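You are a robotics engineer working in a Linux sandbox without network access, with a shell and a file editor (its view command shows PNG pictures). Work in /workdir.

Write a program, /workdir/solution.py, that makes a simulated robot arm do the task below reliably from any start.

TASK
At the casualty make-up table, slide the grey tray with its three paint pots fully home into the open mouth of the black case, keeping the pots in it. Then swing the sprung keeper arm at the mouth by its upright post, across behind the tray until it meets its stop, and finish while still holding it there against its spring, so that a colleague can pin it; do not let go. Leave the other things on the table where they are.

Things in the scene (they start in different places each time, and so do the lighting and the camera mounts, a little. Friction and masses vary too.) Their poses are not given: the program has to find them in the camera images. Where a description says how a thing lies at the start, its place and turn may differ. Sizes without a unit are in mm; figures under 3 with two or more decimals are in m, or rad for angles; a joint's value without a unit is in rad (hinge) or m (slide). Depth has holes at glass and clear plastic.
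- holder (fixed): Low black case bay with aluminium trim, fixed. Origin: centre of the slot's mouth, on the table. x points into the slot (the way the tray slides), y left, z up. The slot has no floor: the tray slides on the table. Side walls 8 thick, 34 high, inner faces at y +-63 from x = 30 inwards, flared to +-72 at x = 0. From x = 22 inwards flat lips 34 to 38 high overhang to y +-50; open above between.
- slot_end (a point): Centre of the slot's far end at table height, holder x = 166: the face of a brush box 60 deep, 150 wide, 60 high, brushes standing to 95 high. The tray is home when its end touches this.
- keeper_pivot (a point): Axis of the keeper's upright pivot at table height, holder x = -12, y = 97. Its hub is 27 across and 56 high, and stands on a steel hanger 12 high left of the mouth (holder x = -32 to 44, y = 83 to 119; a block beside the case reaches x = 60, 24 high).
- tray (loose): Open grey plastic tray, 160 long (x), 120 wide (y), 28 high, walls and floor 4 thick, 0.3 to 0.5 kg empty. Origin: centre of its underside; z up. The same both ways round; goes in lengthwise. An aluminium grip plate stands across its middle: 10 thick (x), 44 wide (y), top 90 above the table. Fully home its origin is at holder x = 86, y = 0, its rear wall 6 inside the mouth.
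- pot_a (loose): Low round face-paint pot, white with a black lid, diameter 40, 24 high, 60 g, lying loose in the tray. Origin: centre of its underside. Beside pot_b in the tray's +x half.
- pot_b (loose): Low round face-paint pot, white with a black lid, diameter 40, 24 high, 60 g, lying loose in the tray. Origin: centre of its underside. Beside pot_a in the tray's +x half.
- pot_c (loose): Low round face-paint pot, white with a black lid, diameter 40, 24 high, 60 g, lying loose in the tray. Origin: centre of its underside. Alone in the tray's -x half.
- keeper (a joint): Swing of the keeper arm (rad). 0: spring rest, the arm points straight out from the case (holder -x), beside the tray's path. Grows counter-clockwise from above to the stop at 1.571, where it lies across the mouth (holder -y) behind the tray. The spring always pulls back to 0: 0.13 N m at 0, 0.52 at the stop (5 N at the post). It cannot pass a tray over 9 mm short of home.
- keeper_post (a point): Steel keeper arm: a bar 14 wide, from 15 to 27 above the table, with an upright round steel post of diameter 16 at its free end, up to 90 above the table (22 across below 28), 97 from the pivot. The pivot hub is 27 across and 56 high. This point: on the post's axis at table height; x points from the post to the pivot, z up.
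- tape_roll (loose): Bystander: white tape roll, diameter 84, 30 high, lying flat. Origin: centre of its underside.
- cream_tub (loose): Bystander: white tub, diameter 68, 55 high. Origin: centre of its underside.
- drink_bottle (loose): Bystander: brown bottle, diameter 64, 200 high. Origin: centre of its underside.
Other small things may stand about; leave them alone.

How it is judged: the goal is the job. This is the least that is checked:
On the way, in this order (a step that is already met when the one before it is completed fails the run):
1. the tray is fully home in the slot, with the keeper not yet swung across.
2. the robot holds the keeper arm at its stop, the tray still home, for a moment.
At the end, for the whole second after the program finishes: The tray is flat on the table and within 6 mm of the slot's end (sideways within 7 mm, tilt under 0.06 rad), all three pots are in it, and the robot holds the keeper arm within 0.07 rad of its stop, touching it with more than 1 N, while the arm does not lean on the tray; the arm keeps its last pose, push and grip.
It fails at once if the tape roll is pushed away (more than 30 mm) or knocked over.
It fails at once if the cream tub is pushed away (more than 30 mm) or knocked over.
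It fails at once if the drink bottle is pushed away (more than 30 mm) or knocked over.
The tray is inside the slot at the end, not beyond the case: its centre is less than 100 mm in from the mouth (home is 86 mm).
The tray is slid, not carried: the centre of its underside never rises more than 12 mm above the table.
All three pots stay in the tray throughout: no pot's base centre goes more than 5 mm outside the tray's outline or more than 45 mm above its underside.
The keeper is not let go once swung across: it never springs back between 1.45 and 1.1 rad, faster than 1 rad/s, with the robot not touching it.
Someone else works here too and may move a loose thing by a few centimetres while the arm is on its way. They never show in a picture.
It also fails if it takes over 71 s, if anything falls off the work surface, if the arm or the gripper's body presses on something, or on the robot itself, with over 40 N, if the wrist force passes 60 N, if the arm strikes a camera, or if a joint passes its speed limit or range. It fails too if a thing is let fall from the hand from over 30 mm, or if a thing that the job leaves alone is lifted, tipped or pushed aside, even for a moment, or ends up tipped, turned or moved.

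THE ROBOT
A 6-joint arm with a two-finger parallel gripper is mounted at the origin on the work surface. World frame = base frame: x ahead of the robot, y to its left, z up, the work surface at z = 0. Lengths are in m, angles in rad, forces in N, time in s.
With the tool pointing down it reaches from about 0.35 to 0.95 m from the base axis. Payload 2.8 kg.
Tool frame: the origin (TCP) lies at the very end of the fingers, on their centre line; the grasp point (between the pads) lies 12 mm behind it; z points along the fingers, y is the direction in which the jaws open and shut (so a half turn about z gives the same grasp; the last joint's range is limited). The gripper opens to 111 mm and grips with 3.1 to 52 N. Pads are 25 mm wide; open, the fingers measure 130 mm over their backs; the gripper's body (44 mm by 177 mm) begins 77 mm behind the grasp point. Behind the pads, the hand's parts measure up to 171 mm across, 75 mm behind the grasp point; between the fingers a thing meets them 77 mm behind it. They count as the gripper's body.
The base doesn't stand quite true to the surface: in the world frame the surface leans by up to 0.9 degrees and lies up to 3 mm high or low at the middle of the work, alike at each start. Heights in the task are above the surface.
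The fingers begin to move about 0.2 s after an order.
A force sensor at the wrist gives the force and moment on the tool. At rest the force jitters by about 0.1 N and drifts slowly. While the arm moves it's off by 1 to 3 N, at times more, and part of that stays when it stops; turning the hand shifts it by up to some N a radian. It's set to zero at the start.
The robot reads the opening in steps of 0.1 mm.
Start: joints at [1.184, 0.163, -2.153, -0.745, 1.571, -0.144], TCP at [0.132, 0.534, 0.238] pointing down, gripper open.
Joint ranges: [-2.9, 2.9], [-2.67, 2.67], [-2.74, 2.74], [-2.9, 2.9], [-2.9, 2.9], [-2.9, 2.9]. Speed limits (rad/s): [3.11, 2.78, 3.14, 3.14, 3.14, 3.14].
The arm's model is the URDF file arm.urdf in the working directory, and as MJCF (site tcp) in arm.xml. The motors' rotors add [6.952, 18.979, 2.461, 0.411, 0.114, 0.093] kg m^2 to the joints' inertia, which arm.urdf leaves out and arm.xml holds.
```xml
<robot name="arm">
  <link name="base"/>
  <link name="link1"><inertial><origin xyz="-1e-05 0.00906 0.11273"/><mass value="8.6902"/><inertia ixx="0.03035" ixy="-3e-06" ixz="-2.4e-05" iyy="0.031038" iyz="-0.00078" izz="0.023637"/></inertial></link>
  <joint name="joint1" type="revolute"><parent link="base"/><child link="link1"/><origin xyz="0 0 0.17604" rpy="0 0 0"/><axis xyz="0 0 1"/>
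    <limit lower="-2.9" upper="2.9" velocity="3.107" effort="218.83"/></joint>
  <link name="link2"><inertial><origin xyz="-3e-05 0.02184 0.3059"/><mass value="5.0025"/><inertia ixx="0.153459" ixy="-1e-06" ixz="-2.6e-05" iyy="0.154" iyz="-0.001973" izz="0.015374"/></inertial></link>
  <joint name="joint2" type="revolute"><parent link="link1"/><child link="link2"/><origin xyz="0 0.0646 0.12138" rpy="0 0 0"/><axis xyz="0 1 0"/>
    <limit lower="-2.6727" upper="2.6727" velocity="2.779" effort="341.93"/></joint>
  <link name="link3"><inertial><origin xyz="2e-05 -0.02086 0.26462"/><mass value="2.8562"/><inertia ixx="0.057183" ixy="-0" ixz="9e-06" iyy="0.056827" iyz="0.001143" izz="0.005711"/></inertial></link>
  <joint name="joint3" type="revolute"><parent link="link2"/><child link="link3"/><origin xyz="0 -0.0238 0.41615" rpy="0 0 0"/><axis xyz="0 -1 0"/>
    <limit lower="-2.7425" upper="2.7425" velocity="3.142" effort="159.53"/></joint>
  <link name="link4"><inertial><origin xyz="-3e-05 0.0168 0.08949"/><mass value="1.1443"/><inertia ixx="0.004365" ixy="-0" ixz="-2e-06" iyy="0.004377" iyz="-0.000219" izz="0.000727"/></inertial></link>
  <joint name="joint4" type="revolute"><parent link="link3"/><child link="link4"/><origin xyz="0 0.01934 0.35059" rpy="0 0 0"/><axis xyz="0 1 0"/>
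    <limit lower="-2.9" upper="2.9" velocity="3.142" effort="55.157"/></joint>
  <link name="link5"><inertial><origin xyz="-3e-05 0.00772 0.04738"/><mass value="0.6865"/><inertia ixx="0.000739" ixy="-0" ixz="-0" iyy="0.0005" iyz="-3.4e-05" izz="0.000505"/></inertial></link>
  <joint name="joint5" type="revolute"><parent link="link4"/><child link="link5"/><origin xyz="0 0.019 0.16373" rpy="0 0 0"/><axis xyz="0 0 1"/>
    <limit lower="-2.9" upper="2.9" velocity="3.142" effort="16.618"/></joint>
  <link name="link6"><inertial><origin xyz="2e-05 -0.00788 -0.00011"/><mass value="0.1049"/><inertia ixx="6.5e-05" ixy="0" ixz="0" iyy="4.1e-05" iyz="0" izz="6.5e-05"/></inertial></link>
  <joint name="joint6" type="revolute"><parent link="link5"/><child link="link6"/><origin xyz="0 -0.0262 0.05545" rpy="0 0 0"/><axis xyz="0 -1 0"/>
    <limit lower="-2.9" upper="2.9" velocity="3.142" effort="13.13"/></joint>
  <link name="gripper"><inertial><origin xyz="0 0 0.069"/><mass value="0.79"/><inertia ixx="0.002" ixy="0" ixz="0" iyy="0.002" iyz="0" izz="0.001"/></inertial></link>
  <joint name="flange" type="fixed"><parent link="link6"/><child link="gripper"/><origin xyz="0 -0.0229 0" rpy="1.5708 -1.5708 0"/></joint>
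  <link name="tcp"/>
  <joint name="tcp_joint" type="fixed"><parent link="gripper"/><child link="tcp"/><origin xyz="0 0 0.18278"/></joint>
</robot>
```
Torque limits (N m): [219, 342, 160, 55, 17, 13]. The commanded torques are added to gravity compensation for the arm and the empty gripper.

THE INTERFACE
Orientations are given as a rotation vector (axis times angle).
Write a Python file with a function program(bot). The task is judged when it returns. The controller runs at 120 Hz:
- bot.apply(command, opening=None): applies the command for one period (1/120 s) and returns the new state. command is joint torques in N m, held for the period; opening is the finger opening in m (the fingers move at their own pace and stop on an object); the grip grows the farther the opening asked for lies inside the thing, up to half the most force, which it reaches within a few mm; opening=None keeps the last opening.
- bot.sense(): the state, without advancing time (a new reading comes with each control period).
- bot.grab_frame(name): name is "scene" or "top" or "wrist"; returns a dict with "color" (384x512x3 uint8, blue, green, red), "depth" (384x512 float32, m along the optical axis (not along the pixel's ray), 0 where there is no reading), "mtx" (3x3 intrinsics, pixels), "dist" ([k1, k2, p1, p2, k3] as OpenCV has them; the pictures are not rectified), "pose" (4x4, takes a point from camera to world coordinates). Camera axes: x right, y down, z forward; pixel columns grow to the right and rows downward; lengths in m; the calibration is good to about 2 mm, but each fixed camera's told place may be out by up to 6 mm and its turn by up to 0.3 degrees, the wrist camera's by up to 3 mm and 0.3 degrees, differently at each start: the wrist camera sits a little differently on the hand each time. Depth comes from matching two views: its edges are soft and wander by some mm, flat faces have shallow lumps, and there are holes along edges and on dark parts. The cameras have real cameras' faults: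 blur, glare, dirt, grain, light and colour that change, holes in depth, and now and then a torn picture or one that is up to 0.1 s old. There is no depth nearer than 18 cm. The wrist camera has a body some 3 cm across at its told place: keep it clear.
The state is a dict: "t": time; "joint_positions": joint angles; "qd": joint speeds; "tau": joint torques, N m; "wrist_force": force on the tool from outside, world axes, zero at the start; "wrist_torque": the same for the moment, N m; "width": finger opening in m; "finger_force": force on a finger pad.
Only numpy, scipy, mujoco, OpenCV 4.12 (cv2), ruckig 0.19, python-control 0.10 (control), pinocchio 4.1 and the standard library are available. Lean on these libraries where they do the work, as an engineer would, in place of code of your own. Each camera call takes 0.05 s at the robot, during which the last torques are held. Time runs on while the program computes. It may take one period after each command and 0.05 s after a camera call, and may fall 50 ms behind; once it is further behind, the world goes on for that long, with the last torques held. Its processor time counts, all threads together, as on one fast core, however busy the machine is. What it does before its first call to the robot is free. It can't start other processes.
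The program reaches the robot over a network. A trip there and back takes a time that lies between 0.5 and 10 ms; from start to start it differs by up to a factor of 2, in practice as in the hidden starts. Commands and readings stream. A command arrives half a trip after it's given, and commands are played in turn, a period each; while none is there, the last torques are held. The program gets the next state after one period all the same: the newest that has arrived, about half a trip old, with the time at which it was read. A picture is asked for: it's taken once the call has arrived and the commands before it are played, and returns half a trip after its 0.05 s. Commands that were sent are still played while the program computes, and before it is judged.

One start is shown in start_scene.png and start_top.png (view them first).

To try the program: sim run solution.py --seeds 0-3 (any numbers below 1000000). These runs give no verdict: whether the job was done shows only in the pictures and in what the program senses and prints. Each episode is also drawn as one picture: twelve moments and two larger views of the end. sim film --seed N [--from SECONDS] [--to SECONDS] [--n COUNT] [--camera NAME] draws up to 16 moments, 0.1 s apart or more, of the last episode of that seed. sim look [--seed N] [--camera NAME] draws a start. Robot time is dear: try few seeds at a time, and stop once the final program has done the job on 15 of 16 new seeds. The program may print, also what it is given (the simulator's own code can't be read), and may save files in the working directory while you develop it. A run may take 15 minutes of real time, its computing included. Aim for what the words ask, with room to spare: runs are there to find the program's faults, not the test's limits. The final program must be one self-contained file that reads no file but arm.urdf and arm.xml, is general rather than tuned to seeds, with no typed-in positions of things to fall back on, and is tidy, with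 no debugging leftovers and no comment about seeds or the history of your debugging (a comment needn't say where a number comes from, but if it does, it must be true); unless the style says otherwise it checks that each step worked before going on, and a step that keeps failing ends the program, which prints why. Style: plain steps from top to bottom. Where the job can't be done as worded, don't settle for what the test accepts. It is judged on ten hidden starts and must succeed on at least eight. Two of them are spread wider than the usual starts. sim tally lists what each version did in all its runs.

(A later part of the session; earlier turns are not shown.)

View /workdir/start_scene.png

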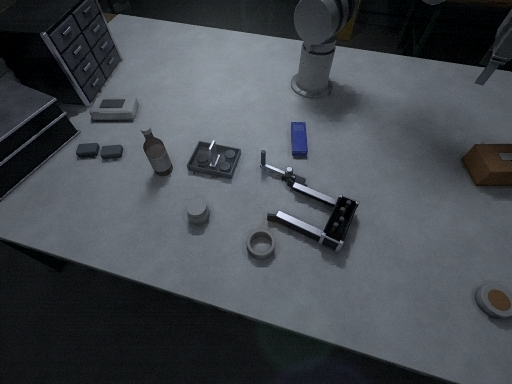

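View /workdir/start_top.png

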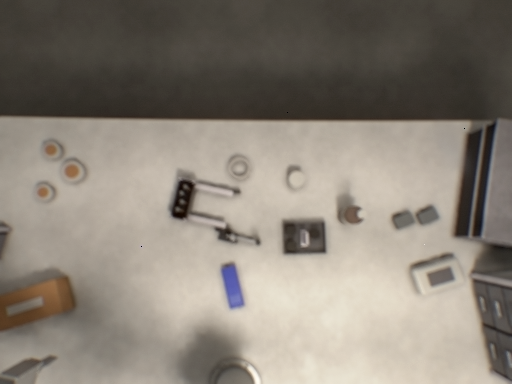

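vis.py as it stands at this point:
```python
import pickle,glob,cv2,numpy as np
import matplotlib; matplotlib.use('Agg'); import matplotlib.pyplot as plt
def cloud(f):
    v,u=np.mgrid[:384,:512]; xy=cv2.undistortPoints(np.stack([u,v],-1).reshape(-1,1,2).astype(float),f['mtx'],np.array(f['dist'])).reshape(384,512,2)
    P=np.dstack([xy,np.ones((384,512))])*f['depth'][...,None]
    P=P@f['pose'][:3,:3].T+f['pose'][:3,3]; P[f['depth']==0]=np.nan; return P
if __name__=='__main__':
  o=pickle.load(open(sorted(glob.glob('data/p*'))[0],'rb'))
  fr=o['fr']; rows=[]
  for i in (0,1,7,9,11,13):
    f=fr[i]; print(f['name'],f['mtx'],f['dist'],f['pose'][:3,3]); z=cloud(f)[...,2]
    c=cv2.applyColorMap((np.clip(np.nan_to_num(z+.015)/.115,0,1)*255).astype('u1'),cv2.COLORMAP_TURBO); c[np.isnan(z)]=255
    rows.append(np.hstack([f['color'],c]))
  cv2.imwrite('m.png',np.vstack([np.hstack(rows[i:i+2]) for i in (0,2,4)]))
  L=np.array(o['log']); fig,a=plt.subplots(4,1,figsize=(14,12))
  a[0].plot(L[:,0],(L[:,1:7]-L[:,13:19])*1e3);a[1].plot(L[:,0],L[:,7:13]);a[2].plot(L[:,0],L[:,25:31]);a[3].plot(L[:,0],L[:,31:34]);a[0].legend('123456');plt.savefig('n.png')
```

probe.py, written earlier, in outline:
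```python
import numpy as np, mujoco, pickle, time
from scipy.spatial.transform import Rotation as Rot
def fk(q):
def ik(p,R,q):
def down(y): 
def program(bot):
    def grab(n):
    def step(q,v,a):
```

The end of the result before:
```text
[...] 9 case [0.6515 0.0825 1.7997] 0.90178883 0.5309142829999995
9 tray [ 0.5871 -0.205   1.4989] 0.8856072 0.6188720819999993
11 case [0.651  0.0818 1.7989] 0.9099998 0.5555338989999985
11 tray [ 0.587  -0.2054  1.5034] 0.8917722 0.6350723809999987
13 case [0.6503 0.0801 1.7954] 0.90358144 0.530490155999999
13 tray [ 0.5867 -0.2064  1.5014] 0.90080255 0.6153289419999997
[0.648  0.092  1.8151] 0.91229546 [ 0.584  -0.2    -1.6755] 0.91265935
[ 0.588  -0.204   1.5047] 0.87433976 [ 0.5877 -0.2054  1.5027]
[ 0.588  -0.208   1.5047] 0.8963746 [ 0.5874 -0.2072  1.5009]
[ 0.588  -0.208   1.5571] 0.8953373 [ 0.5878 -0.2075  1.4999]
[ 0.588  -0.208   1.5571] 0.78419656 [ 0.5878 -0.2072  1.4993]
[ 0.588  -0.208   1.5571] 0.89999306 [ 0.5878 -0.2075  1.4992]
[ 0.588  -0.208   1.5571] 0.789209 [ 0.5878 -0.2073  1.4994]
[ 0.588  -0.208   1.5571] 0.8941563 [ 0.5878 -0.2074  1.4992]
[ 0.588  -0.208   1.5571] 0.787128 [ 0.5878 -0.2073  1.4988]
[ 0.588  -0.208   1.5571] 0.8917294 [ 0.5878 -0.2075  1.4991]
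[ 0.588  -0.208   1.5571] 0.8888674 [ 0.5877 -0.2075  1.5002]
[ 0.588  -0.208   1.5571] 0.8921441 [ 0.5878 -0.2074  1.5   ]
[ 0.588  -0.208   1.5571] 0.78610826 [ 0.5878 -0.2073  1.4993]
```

```bash
cd /workdir; cat solution.py hook.txt > dev.py; sim run dev.py --seeds 1-1
cat > pl.py <<'E'
import pickle,glob,sys,numpy as np, solution as S
from vis import plt
from probe import fk
o=pickle.load(open(sorted(glob.glob('data/r*'))[int(sys.argv[1]) if len(sys.argv)>1 else -1],'rb')); L=o['log']; t=L[:,0]
e=np.array([fk(a)[0]-fk(b)[0] for a,b in zip(L[:,1:7],L[:,7:13])])
fig,a=plt.subplots(5,1,figsize=(20,14),sharex=True)
a[0].plot(t,e*1e3);a[0].set_ylim(-4,4);a[1].plot(t,(L[:,1:7]-L[:,7:13])*1e3);a[1].set_ylim(-12,12);a[1].legend('123456');a[2].plot(t,L[:,13:16]);a[3].plot(t,L[:,16:19]*1e3);a[4].plot(t,L[:,19]*1e3,t,L[:,20])
for x in a: x.grid()
plt.tight_layout();plt.savefig('n.png')
E
python pl.py
```

View /workdir/n.png

```text
seed 1: ran (14.62 s, 1.32 s of it while the program computed)
  peaks (forces smoothed over 0.04 s; joint_speed as a share of its limit): {'wrist_N': 3.42, 'joint_speed': 0.32}
  printed:
    0.2 search case [0.648  0.092  1.8151] 0.91
    0.7 search tray [ 0.584  -0.2    -1.6755] 0.91
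    4.1 search case [0.652  0.084  1.8151] 0.90
    4.2 refine case [0.6516 0.0823 1.7988]
    7.0 search tray [ 0.588  -0.208   1.5184] 0.89
    7.0 refine tray [ 0.5876 -0.2073  1.4974]
    8.9 search tray [ 0.588  -0.208   1.5498] 0.90
    8.9 refine tray [ 0.5878 -0.2075  1.4993]
    11.4 search tray [ 0.588  -0.208   1.5517] 0.79
    11.4 refine tray [ 0.5878 -0.2073  1.4987]
    11.8 set_jaws 0.00986
    13.1 refine tray [ 0.588  -0.2059  1.5025]
    Stopped: there is no free way to the case for the tray.
    data/r179921515133.pkl
seed 1 drawn, picture: /workdir/pics/film_4_1.png
1 run
```

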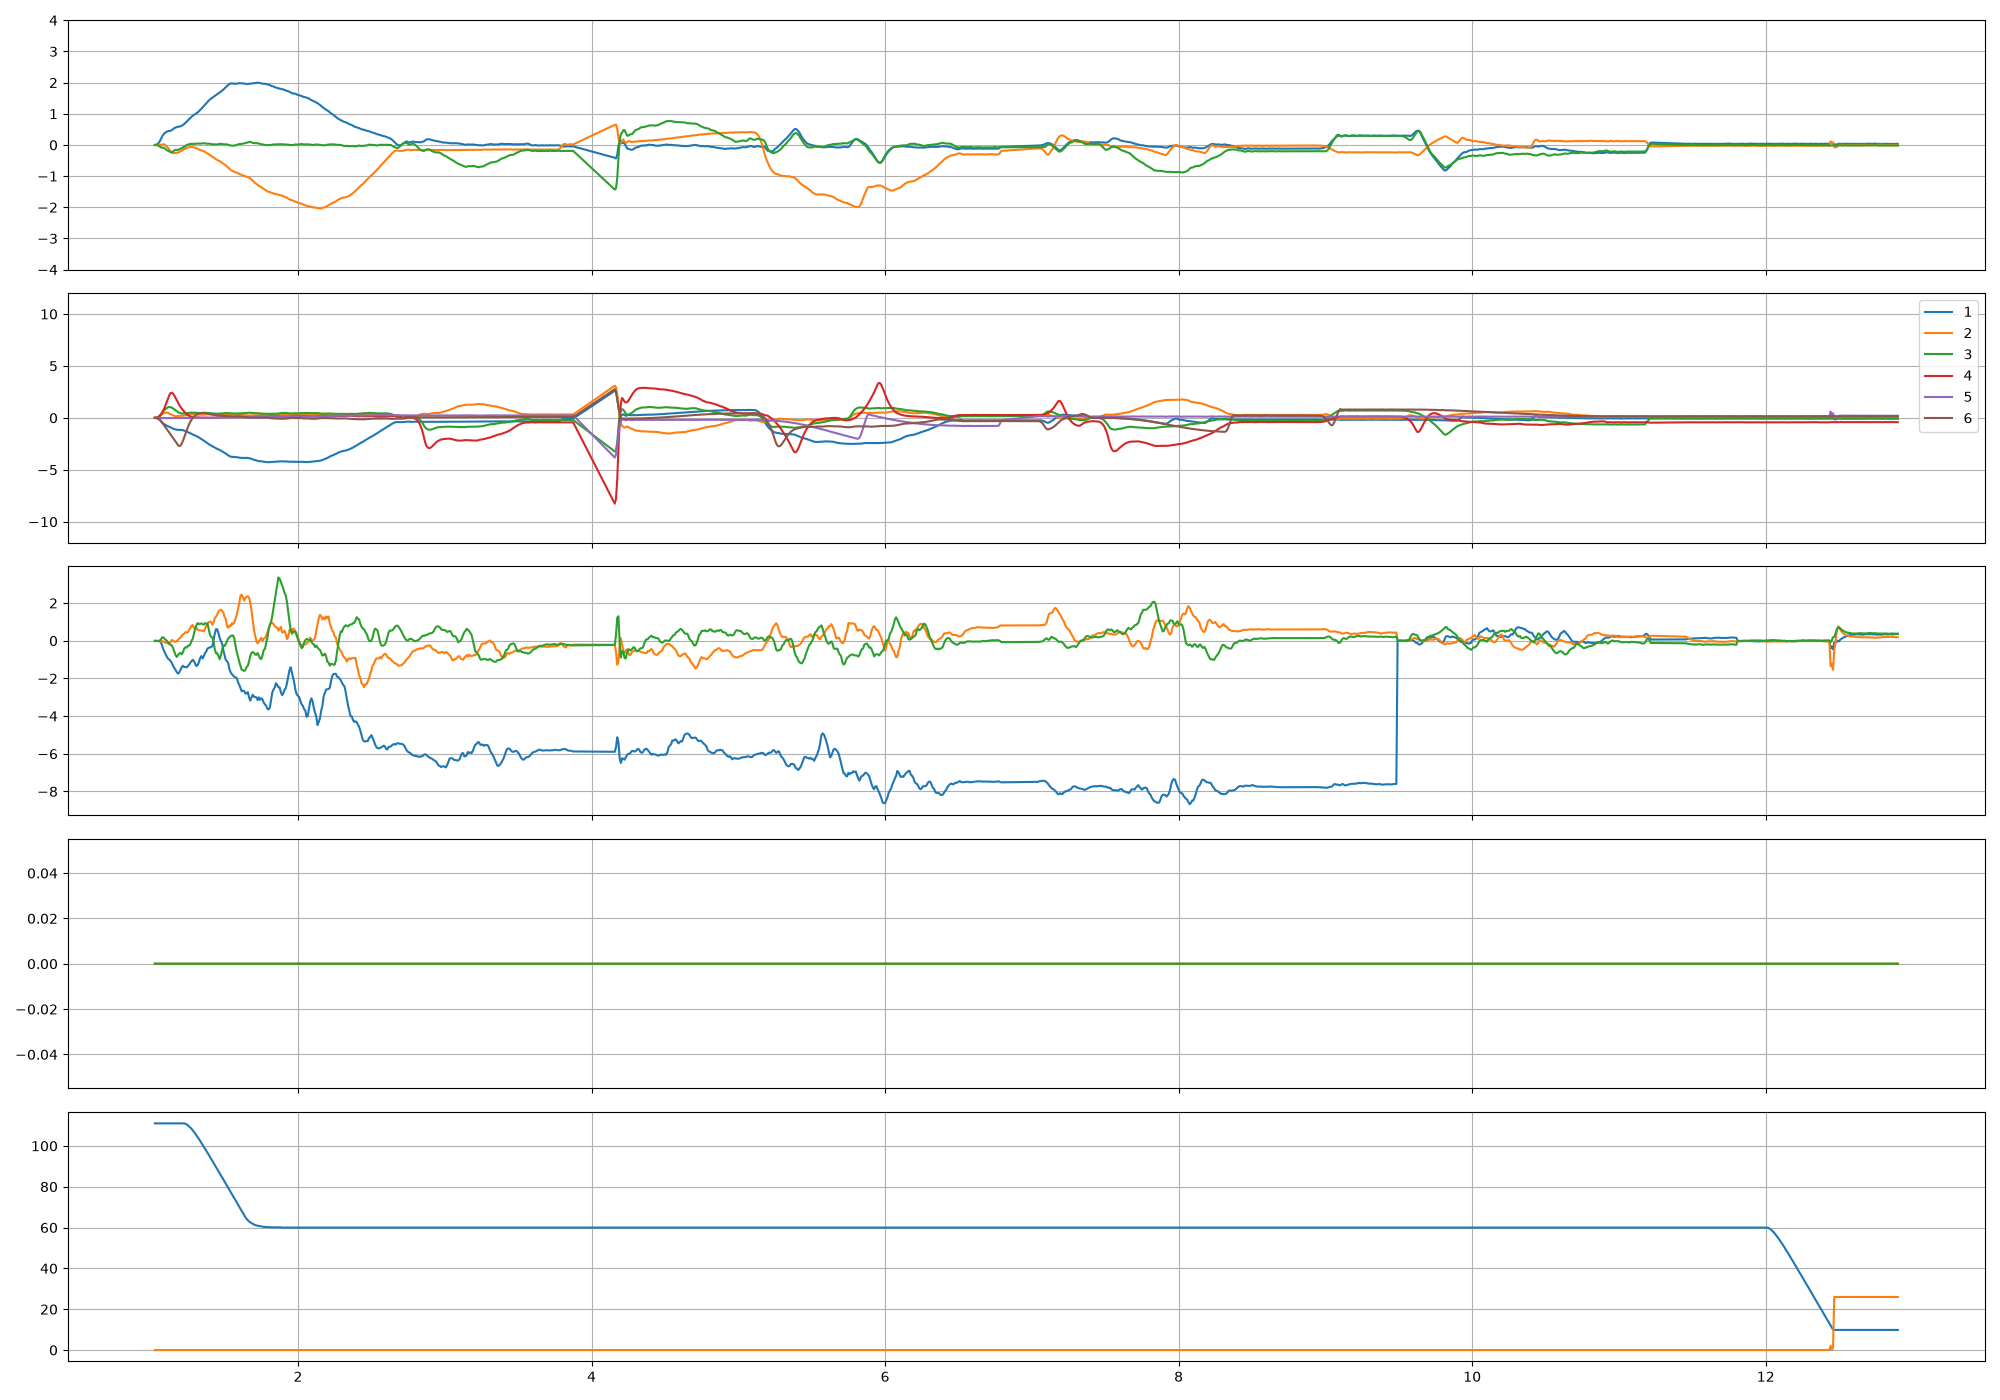

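```bash
cd /workdir; cat > t5.py <<'E'
import pickle,glob,sys,numpy as np, solution as S
from vis import plt
np.set_printoptions(precision=4,suppress=True)
o=pickle.load(open(sorted(glob.glob('data/r*'))[-1],'rb')); ob=np.zeros(S.MAP_SHAPE,bool)
H=np.array([0.6516,0.0823,1.7988]);T=np.array([0.588,-0.2059,1.5025])
for i in (1,2,3,5): S.View(o['fr'][i]).mark_obstacles(ob,T)
S.check=lambda ok,w: ok or print(w)
r=S.plan_route(ob,H,T); print(r)
p=S.local(H,np.argwhere(ob)*S.CELL+S.MAP_CORNER); plt.figure(figsize=(14,10)); plt.plot(*p.T,'k.')
for q in r[::3]: plt.plot(*((S.TRAY_HALF*[[1,1],[1,-1],[-1,-1],[-1,1],[1,1]])@S.turn(q[2]).T+q[:2]).T)
plt.gca().set_aspect(1); plt.savefig('n.png')
E
python t5.py
```

View /workdir/n.png

```text
there is no free way to the case for the tray
[[-0.2664  0.1271 -0.2963]
 [-0.2609  0.1213 -0.2477]
 [-0.2554  0.1157 -0.1988]
 [-0.2502  0.1103 -0.1496]
 [-0.2451  0.1051 -0.1004]
 [-0.24    0.1    -0.052 ]
 [-0.235   0.095  -0.0059]
 [-0.23    0.09    0.0361]
 [-0.225   0.085   0.072 ]
 [-0.22    0.08    0.1004]
 [-0.215   0.0751  0.1202]
 [-0.21    0.0703  0.131 ]
 [-0.205   0.0658  0.1329]
 [-0.2     0.0618  0.1279]
 [-0.195   0.0586  0.1194]
 [-0.19    0.0561  0.111 ]
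 [-0.185   0.0539  0.105 ]
 [-0.18    0.0514  0.1012]
 [-0.175   0.0482  0.0981]
 [-0.17    0.0442  0.0931]
 [-0.165   0.0398  0.0837]
 [-0.16    0.0351  0.0688]
 [-0.155   0.0306  0.05  ]
 [-0.15    0.0263  0.0312]
 [-0.145   0.0226  0.0164]
 [-0.14    0.0193  0.0071]
 [-0.135   0.0164  0.0025]
 [-0.13    0.0137  0.0007]
 [-0.125   0.0109  0.0002]
 [-0.12    0.0081  0.    ]
 [-0.115   0.0053  0.    ]
 [-0.11    0.0026  0.    ]
 [-0.105   0.      0.    ]]
```

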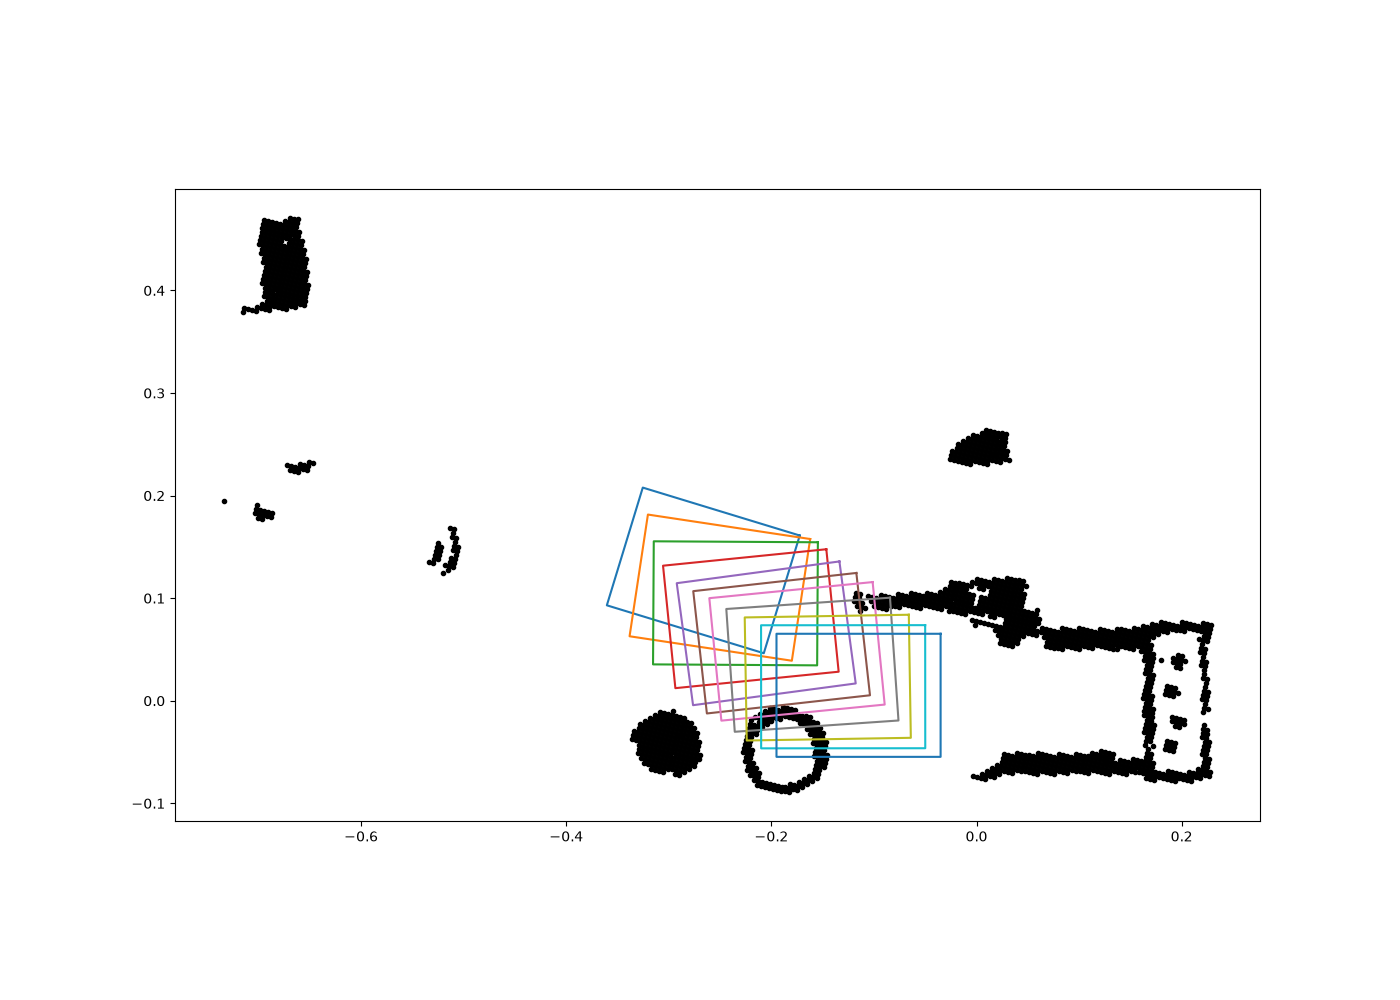

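```bash
cd /workdir; cat > snap.py <<'E'
import pickle,time
def program(bot):
    fr=[bot.grab_frame('top') for _ in range(3)]+[bot.grab_frame('scene')]
    n=f'data/s{time.time_ns()}.pkl'; pickle.dump(fr,open(n,'wb')); print(n)
E
sim run snap.py --seeds 0-39 > snap.txt; grep -c data/ snap.txt; head -8 snap.txt
cat > t6.py <<'E'
import pickle,re,numpy as np, solution as S
from vis import plt
np.set_printoptions(precision=3,suppress=True)
fs=re.findall(r'data/s\d+.pkl',open('snap.txt').read()); fig,a=plt.subplots(7,6,figsize=(24,19)); res=[]
for i,fn in enumerate(fs):
    v=S.View(pickle.load(open(fn,'rb'))[:3]); H=v.search(S.HOLDER); sh=v.score; T=v.search(S.TRAY); T[2]=H[2]+S.wrap(T[2]-H[2],np.pi)
    H=v.refine(S.HOLDER,H) if 0 else H
    print(i,H,'%.2f %.2f'%(sh,v.score),T,S.relative(H,T)); res.append((H,T))
    P=v.points[v.points[:,2]>.011]; p=S.local(H,P[:,:2]); ax=a.flat[i]; ax.scatter(*p.T,c=P[:,2],s=2,cmap='turbo',vmin=0,vmax=.1); q=S.relative(H,T)
    ax.plot(*((S.TRAY_HALF*[[1,1],[1,-1],[-1,-1],[-1,1],[1,1]])@S.turn(q[2]).T+q[:2]).T,'r'); ax.plot([-.3,0,0,-.3],[.06,.06,-.06,-.06],'k',lw=.5)
    ax.set_xlim(-.6,.25); ax.set_ylim(-.3,.3); ax.set_aspect(1); ax.set_title(i); ax.set_xticks([]); ax.set_yticks([])
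plt.tight_layout(); plt.savefig('n.png',dpi=85); pickle.dump(res,open('data/res.pk','wb'))
E
python t6.py
```

View /workdir/n.png

```text
40
seed 0: ran (1.52 s)
  peaks (forces smoothed over 0.04 s; joint_speed as a share of its limit): {'wrist_N': 0.02, 'joint_speed': 0.0}
  printed:
    data/s1799215203312496638.pkl
seed 1: ran (1.52 s)
  peaks (forces smoothed over 0.04 s; joint_speed as a share of its limit): {'wrist_N': 0.02, 'joint_speed': 0.0}
  printed:
    data/s1799215201226700359.pkl
0 [0.612 0.052 1.326] 0.92 0.91 [ 0.58  -0.24   1.745] [-0.291 -0.04   0.419]
1 [0.648 0.092 1.815] 0.91 0.92 [ 0.584 -0.2    1.466] [-0.268  0.133 -0.349]
2 [0.58  0.12  1.396] 0.89 0.86 [ 0.64  -0.18   1.187] [-0.285 -0.111 -0.209]
3 [0.616 0.14  1.606] 0.91 0.88 [ 0.428 -0.208  1.257] [-0.341  0.2   -0.349]
4 [0.66  0.008 1.326] 0.90 0.90 [ 0.54  -0.308  1.326] [-0.336  0.04   0.   ]
5 [0.556 0.06  1.466] 0.92 0.89 [ 0.424 -0.28   1.187] [-0.352  0.096 -0.279]
6 [0.528 0.196 1.536] 0.90 0.89 [ 0.576 -0.212  1.466] [-0.406 -0.062 -0.07 ]
7 [0.624 0.1   1.396] 0.90 0.89 [ 0.564 -0.276  1.815] [-0.381 -0.006  0.419]
8 [0.688 0.064 1.676] 0.90 0.89 [ 0.568 -0.192  1.466] [-0.242  0.146 -0.209]
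9 [0.676 0.    1.676] 0.89 0.90 [ 0.64  -0.268  1.885] [-0.263  0.064  0.209]
10 [0.548 0.064 1.396] 0.92 0.86 [ 0.484 -0.344  1.815] [-0.413 -0.008  0.419]
11 [0.548 0.212 1.326] 0.91 0.90 [ 0.484 -0.28   1.257] [-0.493 -0.057 -0.07 ]
12 [0.592 0.14  1.396] 0.92 0.89 [ 0.452 -0.336  1.257] [-0.493  0.055 -0.14 ]
13 [0.604 0.06  1.466] 0.91 0.89 [ 0.516 -0.296  1.187] [-0.363  0.05  -0.279]
14 [0.676 0.148 1.745] 0.91 0.89 [ 0.468 -0.144  1.745] [-0.251  0.256  0.   ]
15 [0.552 0.14  1.326] 0.91 0.86 [ 0.484 -0.292  1.466] [-0.436 -0.039  0.14 ]
16 [0.612 0.14  1.466] 0.90 0.88 [ 0.464 -0.16   1.885] [-0.314  0.116  0.419]
17 [0.596 0.036 1.466] 0.90 0.90 [ 0.44  -0.196  1.676] [-0.247  0.131  0.209]
18 [0.624 0.072 1.326] 0.90 0.90 [ 0.512 -0.248  1.606] [-0.338  0.031  0.279]
19 [0.632 0.084 1.326] 0.91 0.86 [ 0.6   -0.2    1.606] [-0.283 -0.038  0.279]
20 [0.636 0.032 1.606] 0.90 0.88 [ 0.556 -0.224  1.955] [-0.253  0.089  0.349]
21 [0.652 0.032 1.326] 0.89 0.89 [ 0.568 -0.212  1.257] [-0.257  0.022 -0.07 ]
22 [0.628 0.14  1.676] 0.89 0.90 [ 0.62  -0.14   1.885] [-0.278  0.037  0.209]
23 [0.568 0.032 1.396] 0.91 0.90 [ 0.488 -0.288  1.326] [-0.329  0.023 -0.07 ]
24 [0.644 0.116 1.606] 0.89 0.91 [ 0.5   -0.164  1.257] [-0.275  0.154 -0.349]
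25 [ 0.664 -0.044  1.536] 0.89 0.88 [ 0.548 -0.372  1.815] [-0.332  0.104  0.279]
26 [0.504 0.12  1.676] 0.90 0.91 [ 0.608 -0.136  1.326] [-0.265 -0.077 -0.349]
27 [0.572 0.132 1.466] 0.92 0.89 [ 0.476 -0.128  1.326] [-0.269  0.068 -0.14 ]
28 [0.64  0.068 1.326] 0.91 0.89 [ 0.452 -0.328  1.955] [-0.43   0.087  0.628]
29 [0.592 0.196 1.466] 0.92 0.86 [ 0.516 -0.156  1.466] [-0.358  0.039  0.   ]
30 [0.604 0.06  1.606] 0.92 0.91 [ 0.524 -0.26   1.257] [-0.317  0.091 -0.349]
31 [0.636 0.016 1.536] 0.91 0.89 [ 0.456 -0.28   1.326] [-0.302  0.17  -0.209]
32 [0.544 0.084 1.466] 0.91 0.88 [ 0.596 -0.176  1.745] [-0.253 -0.079  0.279]
33 [0.64  0.116 1.466] 0.91 0.88 [ 0.556 -0.192  1.606] [-0.315  0.051  0.14 ]
34 [0.532 0.104 1.676] 0.87 0.88 [ 0.484 -0.24   1.885] [-0.337  0.084  0.209]
35 [0.6   0.128 1.815] 0.91 0.88 [ 0.492 -0.364  1.885] [-0.451  0.224  0.07 ]
36 [0.668 0.064 1.536] 0.92 0.90 [ 0.444 -0.14   1.885] [-0.212  0.217  0.349]
37 [0.66  0.14  1.676] 0.91 0.90 [ 0.468 -0.276  1.257] [-0.394  0.234 -0.419]
38 [0.66  0.088 1.606] 0.91 0.88 [ 0.488 -0.252  1.536] [-0.334  0.184 -0.07 ]
39 [0.572 0.18  1.466] 0.91 0.89 [ 0.436 -0.196  1.326] [-0.388  0.096 -0.14 ]
```

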